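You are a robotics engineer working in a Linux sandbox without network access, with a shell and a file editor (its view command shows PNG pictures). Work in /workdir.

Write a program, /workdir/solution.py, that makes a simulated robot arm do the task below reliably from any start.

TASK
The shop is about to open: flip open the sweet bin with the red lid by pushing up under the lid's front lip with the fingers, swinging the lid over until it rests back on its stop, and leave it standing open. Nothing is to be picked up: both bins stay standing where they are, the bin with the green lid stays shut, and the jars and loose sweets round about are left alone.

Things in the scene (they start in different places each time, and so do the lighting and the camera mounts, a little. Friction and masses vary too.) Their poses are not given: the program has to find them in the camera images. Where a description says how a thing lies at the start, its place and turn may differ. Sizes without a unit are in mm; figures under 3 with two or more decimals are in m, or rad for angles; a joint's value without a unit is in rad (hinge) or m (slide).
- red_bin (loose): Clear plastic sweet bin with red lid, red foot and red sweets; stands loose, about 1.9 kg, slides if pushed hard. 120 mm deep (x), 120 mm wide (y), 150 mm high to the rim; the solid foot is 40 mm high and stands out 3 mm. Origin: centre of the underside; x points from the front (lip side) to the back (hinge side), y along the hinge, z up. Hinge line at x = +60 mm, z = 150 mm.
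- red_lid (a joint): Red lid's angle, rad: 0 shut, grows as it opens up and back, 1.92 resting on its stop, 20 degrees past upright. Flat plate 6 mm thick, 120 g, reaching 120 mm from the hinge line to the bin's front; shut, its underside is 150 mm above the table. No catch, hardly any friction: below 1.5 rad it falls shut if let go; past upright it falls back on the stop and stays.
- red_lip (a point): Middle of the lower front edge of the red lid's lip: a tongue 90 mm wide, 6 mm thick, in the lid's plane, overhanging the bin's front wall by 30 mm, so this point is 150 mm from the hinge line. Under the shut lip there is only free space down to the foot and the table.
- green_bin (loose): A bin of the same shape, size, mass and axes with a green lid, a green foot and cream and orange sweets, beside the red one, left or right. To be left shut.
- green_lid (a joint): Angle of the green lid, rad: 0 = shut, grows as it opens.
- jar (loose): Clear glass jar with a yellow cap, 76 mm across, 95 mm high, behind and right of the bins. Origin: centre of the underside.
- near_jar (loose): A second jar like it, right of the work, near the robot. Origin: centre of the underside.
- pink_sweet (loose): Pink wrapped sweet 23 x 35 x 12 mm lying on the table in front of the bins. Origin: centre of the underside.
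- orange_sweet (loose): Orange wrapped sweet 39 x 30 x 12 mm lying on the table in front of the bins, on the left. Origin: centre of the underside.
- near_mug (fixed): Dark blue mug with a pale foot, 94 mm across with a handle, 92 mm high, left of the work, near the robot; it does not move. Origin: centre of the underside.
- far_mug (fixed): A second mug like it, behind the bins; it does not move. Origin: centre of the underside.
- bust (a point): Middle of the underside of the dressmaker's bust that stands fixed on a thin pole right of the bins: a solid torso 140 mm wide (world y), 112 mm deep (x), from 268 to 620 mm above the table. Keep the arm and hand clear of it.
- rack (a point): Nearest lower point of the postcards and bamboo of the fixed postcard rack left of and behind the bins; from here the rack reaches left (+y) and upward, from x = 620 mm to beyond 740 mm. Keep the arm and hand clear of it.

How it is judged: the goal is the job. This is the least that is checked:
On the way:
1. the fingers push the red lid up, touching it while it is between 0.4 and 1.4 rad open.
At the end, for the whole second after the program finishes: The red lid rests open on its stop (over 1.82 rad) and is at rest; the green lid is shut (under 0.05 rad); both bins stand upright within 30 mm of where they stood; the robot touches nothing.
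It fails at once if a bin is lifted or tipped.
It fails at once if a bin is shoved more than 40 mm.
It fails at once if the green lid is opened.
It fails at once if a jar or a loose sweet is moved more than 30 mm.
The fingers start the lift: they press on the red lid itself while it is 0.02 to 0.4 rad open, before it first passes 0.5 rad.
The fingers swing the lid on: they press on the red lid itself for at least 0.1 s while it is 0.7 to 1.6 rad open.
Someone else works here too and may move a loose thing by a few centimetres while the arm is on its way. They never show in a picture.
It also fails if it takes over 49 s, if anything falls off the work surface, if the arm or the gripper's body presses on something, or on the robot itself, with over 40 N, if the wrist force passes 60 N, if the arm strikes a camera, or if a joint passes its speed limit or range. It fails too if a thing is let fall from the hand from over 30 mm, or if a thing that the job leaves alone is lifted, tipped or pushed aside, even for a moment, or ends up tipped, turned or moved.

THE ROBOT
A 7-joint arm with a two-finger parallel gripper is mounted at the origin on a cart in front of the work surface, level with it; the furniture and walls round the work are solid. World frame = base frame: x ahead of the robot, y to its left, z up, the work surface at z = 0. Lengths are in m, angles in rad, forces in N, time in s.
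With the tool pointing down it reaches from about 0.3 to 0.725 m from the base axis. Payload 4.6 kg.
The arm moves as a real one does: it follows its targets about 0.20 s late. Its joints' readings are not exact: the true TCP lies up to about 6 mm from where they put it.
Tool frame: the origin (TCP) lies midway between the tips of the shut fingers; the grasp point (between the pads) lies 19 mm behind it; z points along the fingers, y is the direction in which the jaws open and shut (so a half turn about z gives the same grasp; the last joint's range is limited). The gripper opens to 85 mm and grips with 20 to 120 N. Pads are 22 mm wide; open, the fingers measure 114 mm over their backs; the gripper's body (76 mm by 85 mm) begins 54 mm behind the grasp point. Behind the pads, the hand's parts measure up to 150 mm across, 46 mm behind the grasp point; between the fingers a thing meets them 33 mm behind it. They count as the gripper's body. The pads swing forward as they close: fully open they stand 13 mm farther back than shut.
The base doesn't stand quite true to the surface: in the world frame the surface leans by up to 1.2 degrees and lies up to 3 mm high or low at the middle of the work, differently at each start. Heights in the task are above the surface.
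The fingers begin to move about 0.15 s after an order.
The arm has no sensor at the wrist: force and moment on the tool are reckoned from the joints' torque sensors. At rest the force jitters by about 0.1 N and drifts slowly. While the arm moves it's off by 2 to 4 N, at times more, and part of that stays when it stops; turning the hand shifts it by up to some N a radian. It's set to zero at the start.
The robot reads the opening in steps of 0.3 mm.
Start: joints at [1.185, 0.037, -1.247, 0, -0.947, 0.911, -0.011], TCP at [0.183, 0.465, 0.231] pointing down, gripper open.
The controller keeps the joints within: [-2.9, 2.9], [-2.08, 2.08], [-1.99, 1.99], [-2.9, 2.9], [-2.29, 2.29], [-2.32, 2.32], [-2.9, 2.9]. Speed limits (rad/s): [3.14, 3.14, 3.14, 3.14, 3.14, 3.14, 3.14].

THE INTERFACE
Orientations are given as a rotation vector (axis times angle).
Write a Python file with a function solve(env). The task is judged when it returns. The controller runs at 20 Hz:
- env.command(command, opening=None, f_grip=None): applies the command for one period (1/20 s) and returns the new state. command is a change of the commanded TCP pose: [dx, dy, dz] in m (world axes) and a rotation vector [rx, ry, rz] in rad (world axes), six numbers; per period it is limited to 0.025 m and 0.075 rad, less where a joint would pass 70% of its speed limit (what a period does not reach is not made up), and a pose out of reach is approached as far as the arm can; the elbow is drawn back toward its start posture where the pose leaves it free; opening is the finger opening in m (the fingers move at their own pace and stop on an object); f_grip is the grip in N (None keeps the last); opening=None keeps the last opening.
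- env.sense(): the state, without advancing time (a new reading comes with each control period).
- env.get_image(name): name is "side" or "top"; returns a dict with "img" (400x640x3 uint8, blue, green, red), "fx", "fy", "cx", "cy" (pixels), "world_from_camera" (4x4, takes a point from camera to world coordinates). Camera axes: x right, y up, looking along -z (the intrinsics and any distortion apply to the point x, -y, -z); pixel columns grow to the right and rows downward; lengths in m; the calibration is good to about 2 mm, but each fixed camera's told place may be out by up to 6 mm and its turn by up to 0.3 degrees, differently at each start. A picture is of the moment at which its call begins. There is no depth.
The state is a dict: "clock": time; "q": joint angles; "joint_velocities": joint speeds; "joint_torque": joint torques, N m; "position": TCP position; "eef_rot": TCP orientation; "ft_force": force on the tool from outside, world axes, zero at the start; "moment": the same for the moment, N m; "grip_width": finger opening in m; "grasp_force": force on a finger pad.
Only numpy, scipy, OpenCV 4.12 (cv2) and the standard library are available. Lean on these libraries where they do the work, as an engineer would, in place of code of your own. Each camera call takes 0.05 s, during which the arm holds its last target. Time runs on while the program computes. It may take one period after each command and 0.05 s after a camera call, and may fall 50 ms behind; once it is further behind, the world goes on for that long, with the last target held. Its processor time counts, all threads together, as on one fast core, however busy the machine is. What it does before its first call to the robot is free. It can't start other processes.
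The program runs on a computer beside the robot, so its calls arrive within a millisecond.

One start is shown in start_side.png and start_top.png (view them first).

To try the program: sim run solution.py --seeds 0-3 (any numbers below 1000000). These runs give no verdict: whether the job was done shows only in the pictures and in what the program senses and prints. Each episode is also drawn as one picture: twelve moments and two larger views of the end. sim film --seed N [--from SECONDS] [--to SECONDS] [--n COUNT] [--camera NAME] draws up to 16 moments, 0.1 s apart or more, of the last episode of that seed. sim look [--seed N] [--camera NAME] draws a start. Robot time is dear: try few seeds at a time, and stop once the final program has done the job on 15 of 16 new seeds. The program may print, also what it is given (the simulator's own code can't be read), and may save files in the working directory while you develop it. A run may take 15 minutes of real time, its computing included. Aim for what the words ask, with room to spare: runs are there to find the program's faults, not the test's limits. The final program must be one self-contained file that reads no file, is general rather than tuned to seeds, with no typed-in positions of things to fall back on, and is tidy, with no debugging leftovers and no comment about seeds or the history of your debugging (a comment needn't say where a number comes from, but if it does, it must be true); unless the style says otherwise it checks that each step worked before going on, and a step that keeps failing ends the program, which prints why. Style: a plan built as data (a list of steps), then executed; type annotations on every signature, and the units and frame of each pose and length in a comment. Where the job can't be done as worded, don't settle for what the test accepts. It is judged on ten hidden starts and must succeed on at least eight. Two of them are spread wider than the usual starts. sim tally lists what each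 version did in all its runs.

```bash
cd /workdir; ls -la; sim --help; nproc; python3 -V
```

View /workdir/start_side.png

View /workdir/start_top.png

```text
total 700
drwxr-xr-x  3 agent agent   4096 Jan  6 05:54 .
drwxr-xr-x 23 root  root    4096 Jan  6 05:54 ..
drwxr-xr-x  2 agent agent   4096 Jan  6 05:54 pics
-rw-r--r--  1 agent agent 318796 Jan  1  1970 start_side.png
-rw-r--r--  1 agent agent 383527 Jan  1  1970 start_top.png
usage: sim [-h] {run,look,film,tally} ...

positional arguments:
  {run,look,film,tally}

options:
  -h, --help            show this help message and exit
4
Python 3.13.15
```

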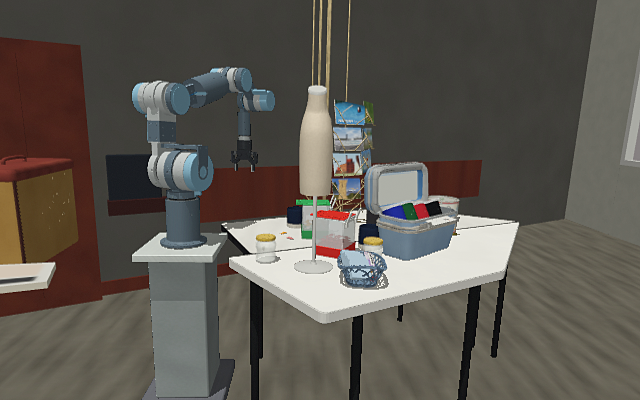

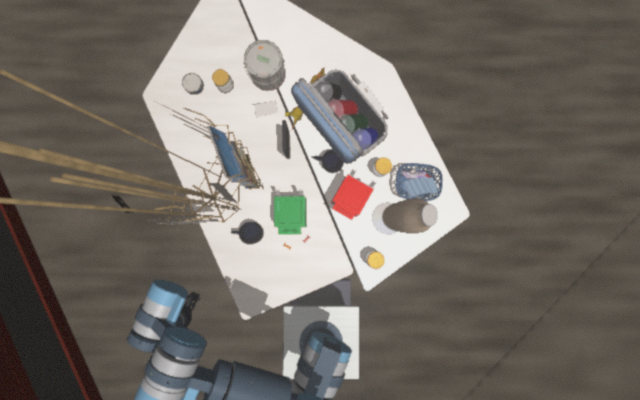

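```bash
cd /workdir; for c in run look film tally; do sim $c --help; done; ls pics; for s in 1 2 3 4 5 6; do sim look --seed $s; done; ls pics; python3 -c "import cv2,scipy,numpy;print(cv2.__version__,scipy.__version__)"; pip list 2>/dev/null
```

```text
usage: sim run [-h] [--seeds SEEDS] [--film] program

positional arguments:
  program

options:
  -h, --help     show this help message and exit
  --seeds SEEDS
  --film
usage: sim look [-h] [--seed SEED] [--camera CAMERA]

options:
  -h, --help       show this help message and exit
  --seed SEED
  --camera CAMERA
usage: sim film [-h] [--seed SEED] [--from START] [--to STOP] [--n N]
                [--camera CAMERA]

options:
  -h, --help       show this help message and exit
  --seed SEED
  --from START
  --to STOP
  --n N
  --camera CAMERA
usage: sim tally [-h] [program]

positional arguments:
  program

options:
  -h, --help  show this help message and exit
picture: /workdir/pics/look_1.png
picture: /workdir/pics/look_2.png
picture: /workdir/pics/look_3.png
picture: /workdir/pics/look_4.png
picture: /workdir/pics/look_5.png
picture: /workdir/pics/look_6.png
look_1.png
look_2.png
look_3.png
look_4.png
look_5.png
look_6.png
4.12.0 1.16.1
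```

View /workdir/pics/look_1.png

```bash
cd /workdir; python3 -c "
import cv2
for i in range(1,7):print(cv2.imread(f'pics/look_{i}.png').shape)"
```

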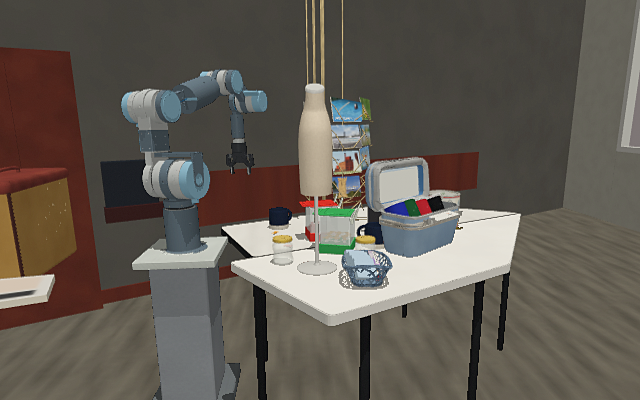

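```text
(400, 640, 3)
(400, 640, 3)
(400, 640, 3)
(400, 640, 3)
(400, 640, 3)
(400, 640, 3)
```

```bash
cd /workdir; mkdir -p data; cat > probe.py <<'E'
import pickle, os, glob, numpy as np
def solve(env):
    d={'s':env.sense()}
    d['top']=[env.get_image('top') for _ in range(3)]
    d['side']=[env.get_image('side') for _ in range(2)]
    import time
    n=len(glob.glob('/workdir/data/p*.pkl'))
    pickle.dump(d,open(f'/workdir/data/p{time.time():.3f}_{os.getpid()}.pkl','wb'))
    np.set_printoptions(precision=4,suppress=True)
    if n==0:
      print(d['s'])
    for c in('top','side'):
        print({k:v for k,v in d[c][0].items() if k!='img'})
E
time sim run probe.py --seeds 0-1; ls data pics
for s in 1 2 3 4 5 6 7 8 9 10 11 12; do sim look --seed $s --camera top; done; ls pics
```

```text
seed 0: ran (1.55 s)
  peaks (forces smoothed over 0.04 s; joint_speed as a share of its limit): {'wrist_N': 0.04, 'joint_speed': 0.0}
  printed:
    {'fx': 382.04422031268064, 'fy': 382.04422031268064, 'cx': 323.3172396085886, 'cy': 197.25106072357778, 'world_from_camera': array([[ 0.0027,  0.9977, -0.0676,  0.4989],
           [-0.9999,  0.002 , -0.0098,  0.016 ],
           [-0.0097,  0.0676,  0.9977,  1.6223],
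           [ 0.    ,  0.    ,  0.    ,  1.    ]])}
    {'fx': 410.5650367345679, 'fy': 410.5650367345679, 'cx': 324.5619391509833, 'cy': 206.3301455284892, 'world_from_camera': array([[ 0.9961,  0.0383, -0.0799,  0.445 ],
           [-0.0853,  0.1691, -0.9819, -1.651 ],
           [-0.0241,  0.9849,  0.1717,  0.4675],
           [ 0.    ,  0.    ,  0.    ,  1.    ]])}
seed 1: ran (1.55 s)
  peaks (forces smoothed over 0.04 s; joint_speed as a share of its limit): {'wrist_N': 0.03, 'joint_speed': 0.0}
  printed:
    {'clock': 0.0, 'q': array([ 1.1847,  0.0371, -1.247 ,  0.0001, -0.9472,  0.9107, -0.0113]), 'joint_velocities': array([-0.0035, -0.0011,  0.0051,  0.0035,  0.0024,  0.0027,  0.0016]), 'joint_torque': array([ -0.8639, -54.9548,  52.601 ,  -2.5409,   7.231 ,  -0.0121,
             0.0364]), 'position': array([0.183 , 0.4652, 0.2311]), 'eef_rot': array([ 2.5962,  1.7686, -0.0007]), 'ft_force': array([0., 0., 0.]), 'moment': array([ 0.0039, -0.0089,  0.0026]), 'grasp_force': 0.0, 'grip_width': 0.085544}
    {'fx': 382.04422031268064, 'fy': 382.04422031268064, 'cx': 323.3172396085886, 'cy': 197.25106072357778, 'world_from_camera': array([[-0.0192,  0.9994, -0.0291,  0.5249],
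           [-0.9998, -0.019 ,  0.0067,  0.0251],
           [ 0.0062,  0.0292,  0.9996,  1.6161],
           [ 0.    ,  0.    ,  0.    ,  1.    ]])}
    {'fx': 410.5650367345679, 'fy': 410.5650367345679, 'cx': 324.5619391509833, 'cy': 206.3301455284892, 'world_from_camera': array([[ 0.9968,  0.043 , -0.0674,  0.4708],
           [-0.0749,  0.2088, -0.9751, -1.6402],
           [-0.0278,  0.977 ,  0.2114,  0.5102],
           [ 0.    ,  0.    ,  0.    ,  1.    ]])}
2 run
data:
p1799214926.161_965.pkl
p1799214926.965_966.pkl

pics:
look_1.png
look_2.png
look_3.png
look_4.png
look_5.png
look_6.png
picture: /workdir/pics/look_7.png
picture: /workdir/pics/look_8.png
picture: /workdir/pics/look_9.png
picture: /workdir/pics/look_10.png
picture: /workdir/pics/look_11.png
picture: /workdir/pics/look_12.png
picture: /workdir/pics/look_13.png
picture: /workdir/pics/look_14.png
picture: /workdir/pics/look_15.png
picture: /workdir/pics/look_16.png
picture: /workdir/pics/look_17.png
picture: /workdir/pics/look_18.png
look_1.png
look_10.png
look_11.png
look_12.png
look_13.png
look_14.png
look_15.png
look_16.png
look_17.png
look_18.png
look_2.png
look_3.png
look_4.png
look_5.png
look_6.png
look_7.png
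look_8.png
look_9.png

real	0m6.182s
user	0m0.034s
sys	0m0.012s
```

```bash
cd /workdir; python3 -c "
import cv2,numpy as np,pickle,glob
ims=[cv2.resize(cv2.imread(f'pics/look_{i}.png')[110:330,200:470],None,fx=1.8,fy=1.8,interpolation=cv2.INTER_CUBIC) for i in range(7,19)]
cv2.imwrite('m.png',np.vstack([np.hstack(ims[i:i+4]) for i in (0,4,8)]))
r=[]
for f in sorted(glob.glob('data/p*')):
  d=pickle.load(open(f,'rb'))
  print(np.std(d['top'][0]['img'].astype(float)-d['top'][1]['img']), d['top'][0].keys())
  a=cv2.resize(d['top'][0]['img'][150:270,250:410],None,fx=5,fy=5,interpolation=cv2.INTER_NEAREST)
  b=cv2.resize(d['side'][0]['img'][170:290,250:410],None,fx=5,fy=5,interpolation=cv2.INTER_NEAREST)
  r.append(np.hstack([a,b]))
cv2.imwrite('z.png',np.vstack(r))
"
```

View /workdir/m.png

View /workdir/z.png

```text
2.4256014343789256 dict_keys(['img', 'fx', 'fy', 'cx', 'cy', 'world_from_camera'])
2.3939835031469143 dict_keys(['img', 'fx', 'fy', 'cx', 'cy', 'world_from_camera'])
```

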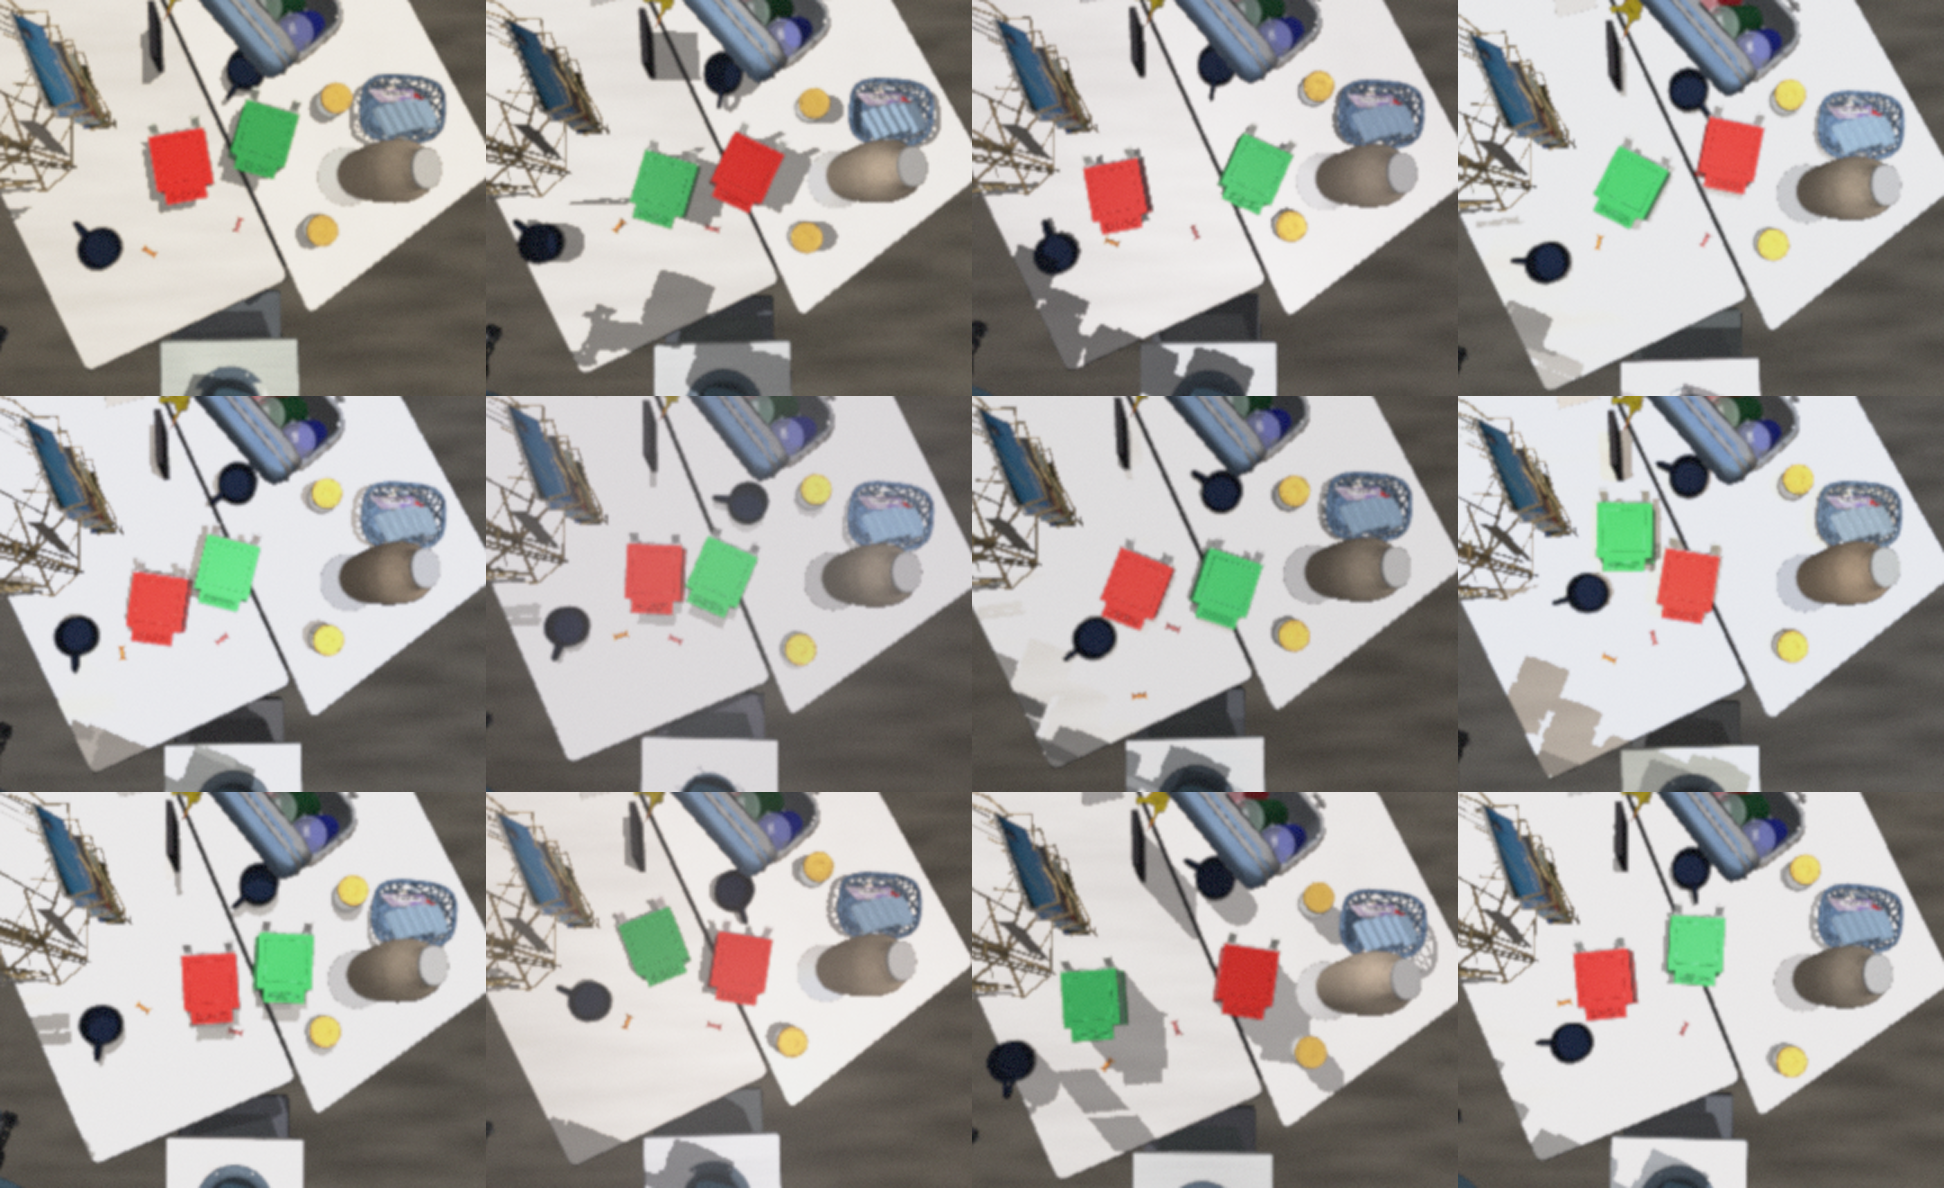

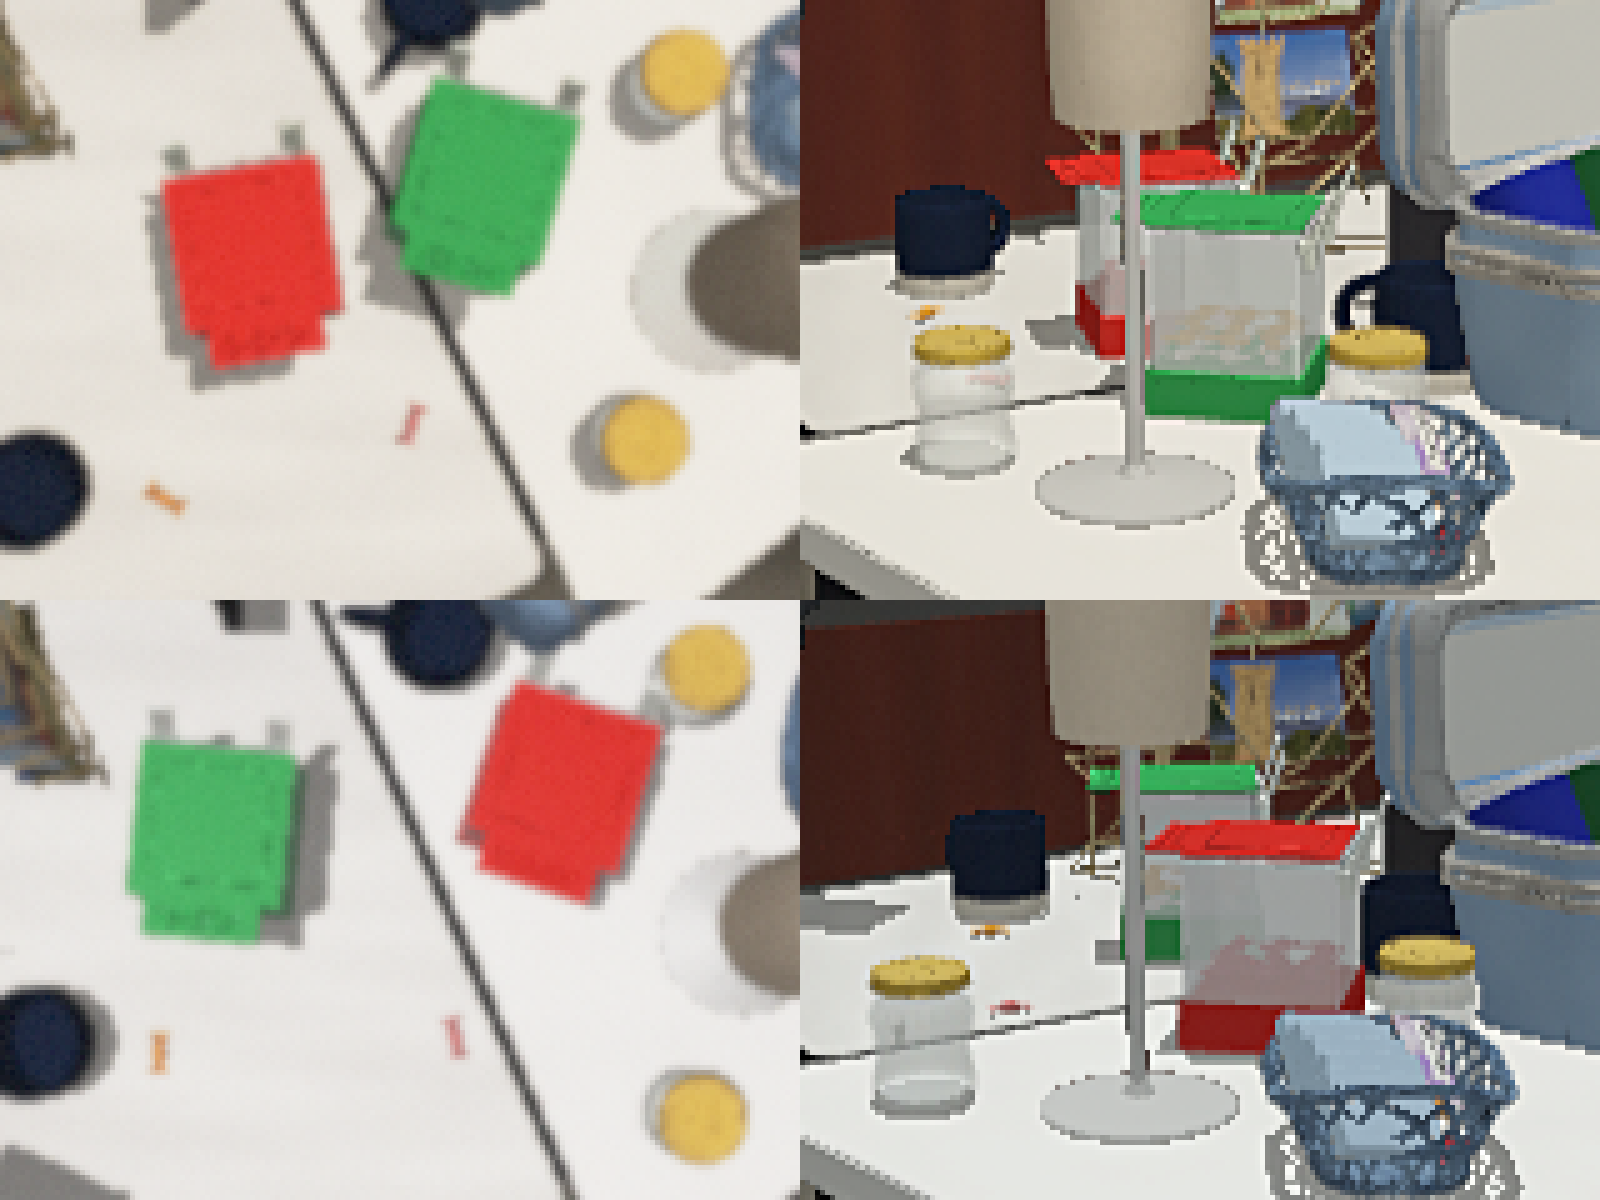

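```bash
cd /workdir; cat > probe2.py <<'E'
import pickle, numpy as np
from scipy.spatial.transform import Rotation as R
def rot(yaw,pitch):
    return R.from_euler('z',yaw)*R.from_euler('y',pitch-np.pi/2)*R.from_euler('x',np.pi)
def solve(env):
    s=env.sense(); log=[]; ims=[]
    p=np.array(s['position']); r=R.from_rotvec(s['eef_rot'])
    def snap(): ims.append((env.sense(),env.get_image('top'),env.get_image('side')))
    def go(P,Q,T):
        nonlocal p,r
        n=int(T*20); dp=np.array(P)-p; dr=(Q*r.inv()).as_rotvec()
        u=np.diff((1-np.cos(np.linspace(0,np.pi,n+1)))/2)
        for k in list(u)+[0]*10:
            log.append(env.command(np.r_[dp*k,dr*k],opening=0.0))
        p=np.array(P); r=Q; s=log[-1]
        print(np.round(s['position']-p,4),np.round((R.from_rotvec(s['eef_rot'])*Q.inv()).as_rotvec(),3),np.round(s['q'],2),np.round(s['ft_force'],1))
        snap()
    snap(); d=np.radians
    go([.38,.30,.30],rot(d(38),d(70)),2)
    go([.50,.05,.27],rot(d(5),d(40)),2.5)
    go([.50,.05,.25],rot(d(-25),d(35)),2)
    go([.44,.05,.22],rot(d(-25),d(35)),1.5)
    go([.44,.05,.22],rot(d(15),d(35)),2)
    go([.40,.05,.20],rot(d(5),d(35)),1.5)
    pickle.dump((log,ims),open('/workdir/data/kin.pkl','wb'))
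E
sim run probe2.py --seeds 1; ls -t pics | head -3
```

```text
seed 1: ran (16.5 s)
  peaks (forces smoothed over 0.04 s; joint_speed as a share of its limit): {'wrist_N': 0.57, 'joint_speed': 0.69}
  printed:
    [-0.0001  0.0002  0.0001] [-0. -0.  0.] [ 0.65 -0.42 -1.54  0.   -1.04  0.64 -0.01] [-2.2  1.3 -1.9]
    [ 0.      0.0001 -0.    ] [-0. -0. -0.] [ 0.09 -0.79 -1.99 -0.01 -1.58 -0.5   0.01] [-4.2  0.8 -0.8]
    [-0.     -0.0001  0.0002] [-0. -0. -0.] [ 1.01 -0.24 -1.91 -0.97 -1.95 -0.54  1.59] [-3.5  1.2 -0.4]
    [0.0039 0.0049 0.003 ] [ 0.001  0.005 -0.002] [ 1.13 -0.14 -1.99 -0.97 -2.28 -0.87  1.8 ] [-4.   1.  -2.1]
    [0.028 0.027 0.029] [-0.033  0.052 -0.052] [-0.09 -0.54 -1.95  0.29 -2.22 -1.34 -0.39] [-3.1 -0.1 -1.8]
    [0.048  0.0231 0.0484] [-0.016  0.082 -0.041] [ 0.64 -0.54 -1.99 -0.55 -2.28 -1.3   0.72] [-3.5  1.  -2.1]
seed 1 drawn, picture: /workdir/pics/film_3_1.png
1 run
film_3_1.png
look_18.png
look_17.png
```

View /workdir/pics/film_3_1.png

```bash
cd /workdir; cat > fitk.py <<'E'
import pickle,numpy as np,cv2
from scipy.spatial.transform import Rotation as R
from scipy.optimize import least_squares
np.set_printoptions(precision=4,suppress=True,linewidth=150)
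log,ims=pickle.load(open('data/kin.pkl','rb'))
cv2.imwrite('m.png',np.vstack([np.hstack([cv2.resize(i[1]['img'][150:400,170:450],None,fx=2,fy=2) for i in ims[k:k+3]]) for k in (1,4)]))
Q=np.array([s['q'] for s in log]);P=np.array([s['position'] for s in log]);O=R.from_rotvec([s['eef_rot'] for s in log])
import itertools
def fk(Q,ax,off,R0):
    r=R.identity(len(Q));p=np.zeros((len(Q),3))
    for j in range(7):
        p=p+r.apply(off[j]); r=r*R.from_rotvec(Q[:,j:j+1]*ax[j])
    return p+r.apply(off[7]),r*R0
best=[]
for sg in itertools.product([1,-1],repeat=6):
    ax=np.array([[0,0,1],[0,1,0],[0,1,0],[0,0,1],[0,1,0],[0,1,0],[0,0,1]],float)*np.r_[1,sg][:,None]
    p,r=fk(Q,ax,np.zeros((8,3)),R.identity())
    e=r.inv()*O; m=e.mean(); best.append(((e*m.inv()).magnitude().mean(),sg,m.as_rotvec(),ax))
best.sort(key=lambda x:x[0]);print([b[:3] for b in best[:3]])
ax=best[0][3];R0=R.from_rotvec(best[0][2])
f=lambda x:np.r_[(fk(Q,ax,x.reshape(8,3),R0)[0]-P).ravel(),x*1e-3]
o=least_squares(f,np.zeros(24));print(o.x.reshape(8,3),np.std(o.fun))
E
python3 fitk.py
```

View /workdir/m.png

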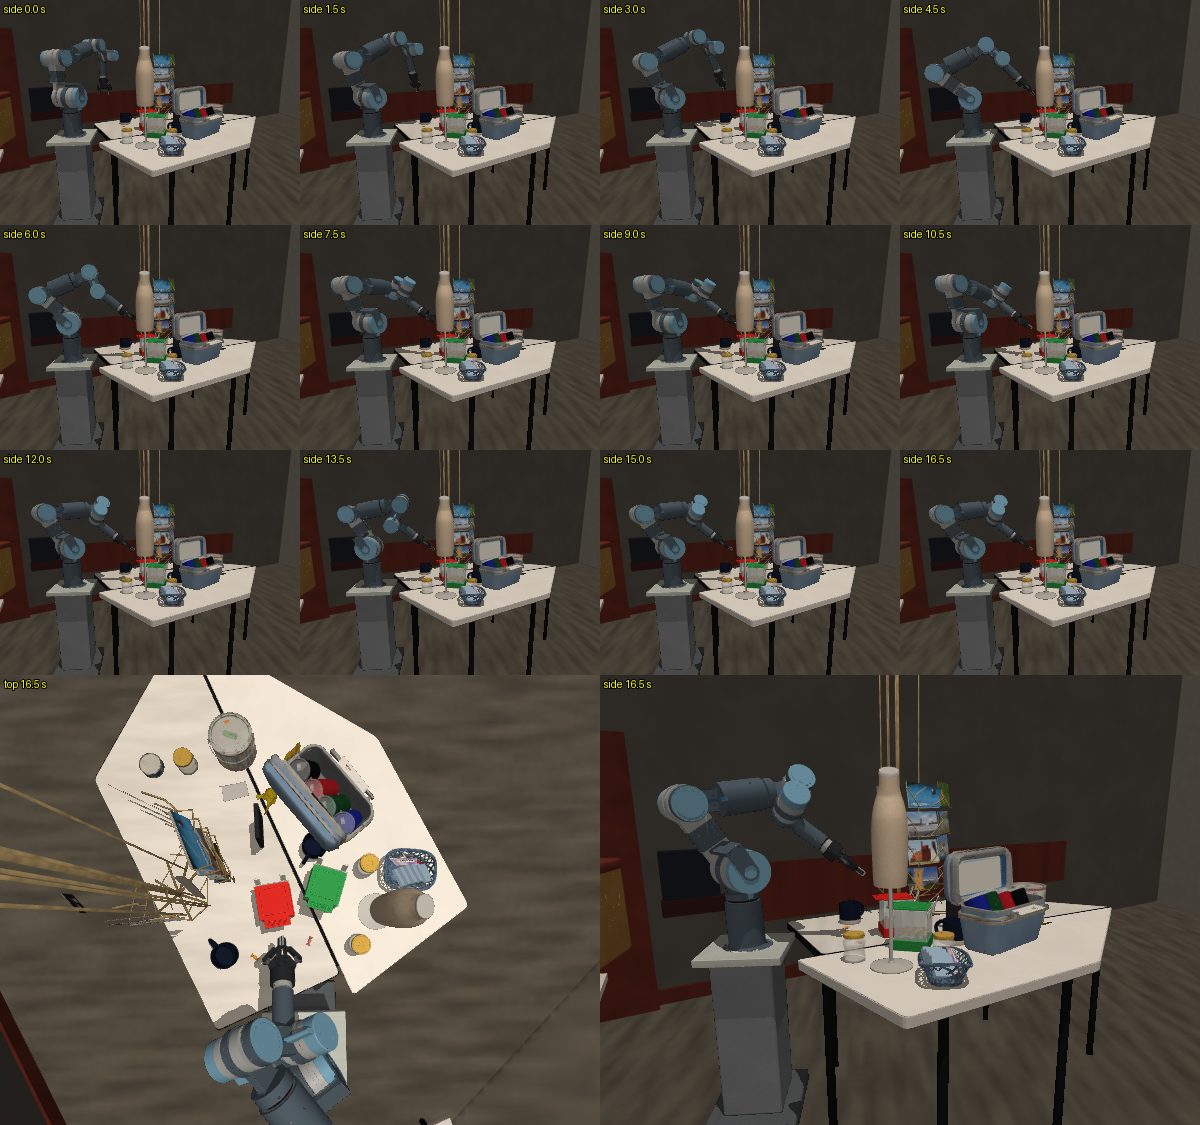

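```text
[(np.float64(7.247123731016408e-16), (1, -1, 1, -1, 1, 1), array([-0.    ,  0.    , -3.1416])), (np.float64(0.3996288086091453), (-1, 1, -1, -1, 1, -1), array([3.0309, 0.0918, 0.6316])), (np.float64(0.41080690353049987), (1, 1, -1, 1, -1, 1), array([-0.1301,  0.0047,  2.8796]))]
[[ 0.     -0.      0.1476]
 [ 0.      0.0043  0.1476]
 [-0.      0.0043  0.2773]
 [-0.      0.0043  0.1979]
 [-0.     -0.0024  0.1979]
 [-0.     -0.0024  0.1393]
 [ 0.     -0.0024  0.1839]
 [-0.      0.      0.1839]] 1.7808429912963356e-05
```

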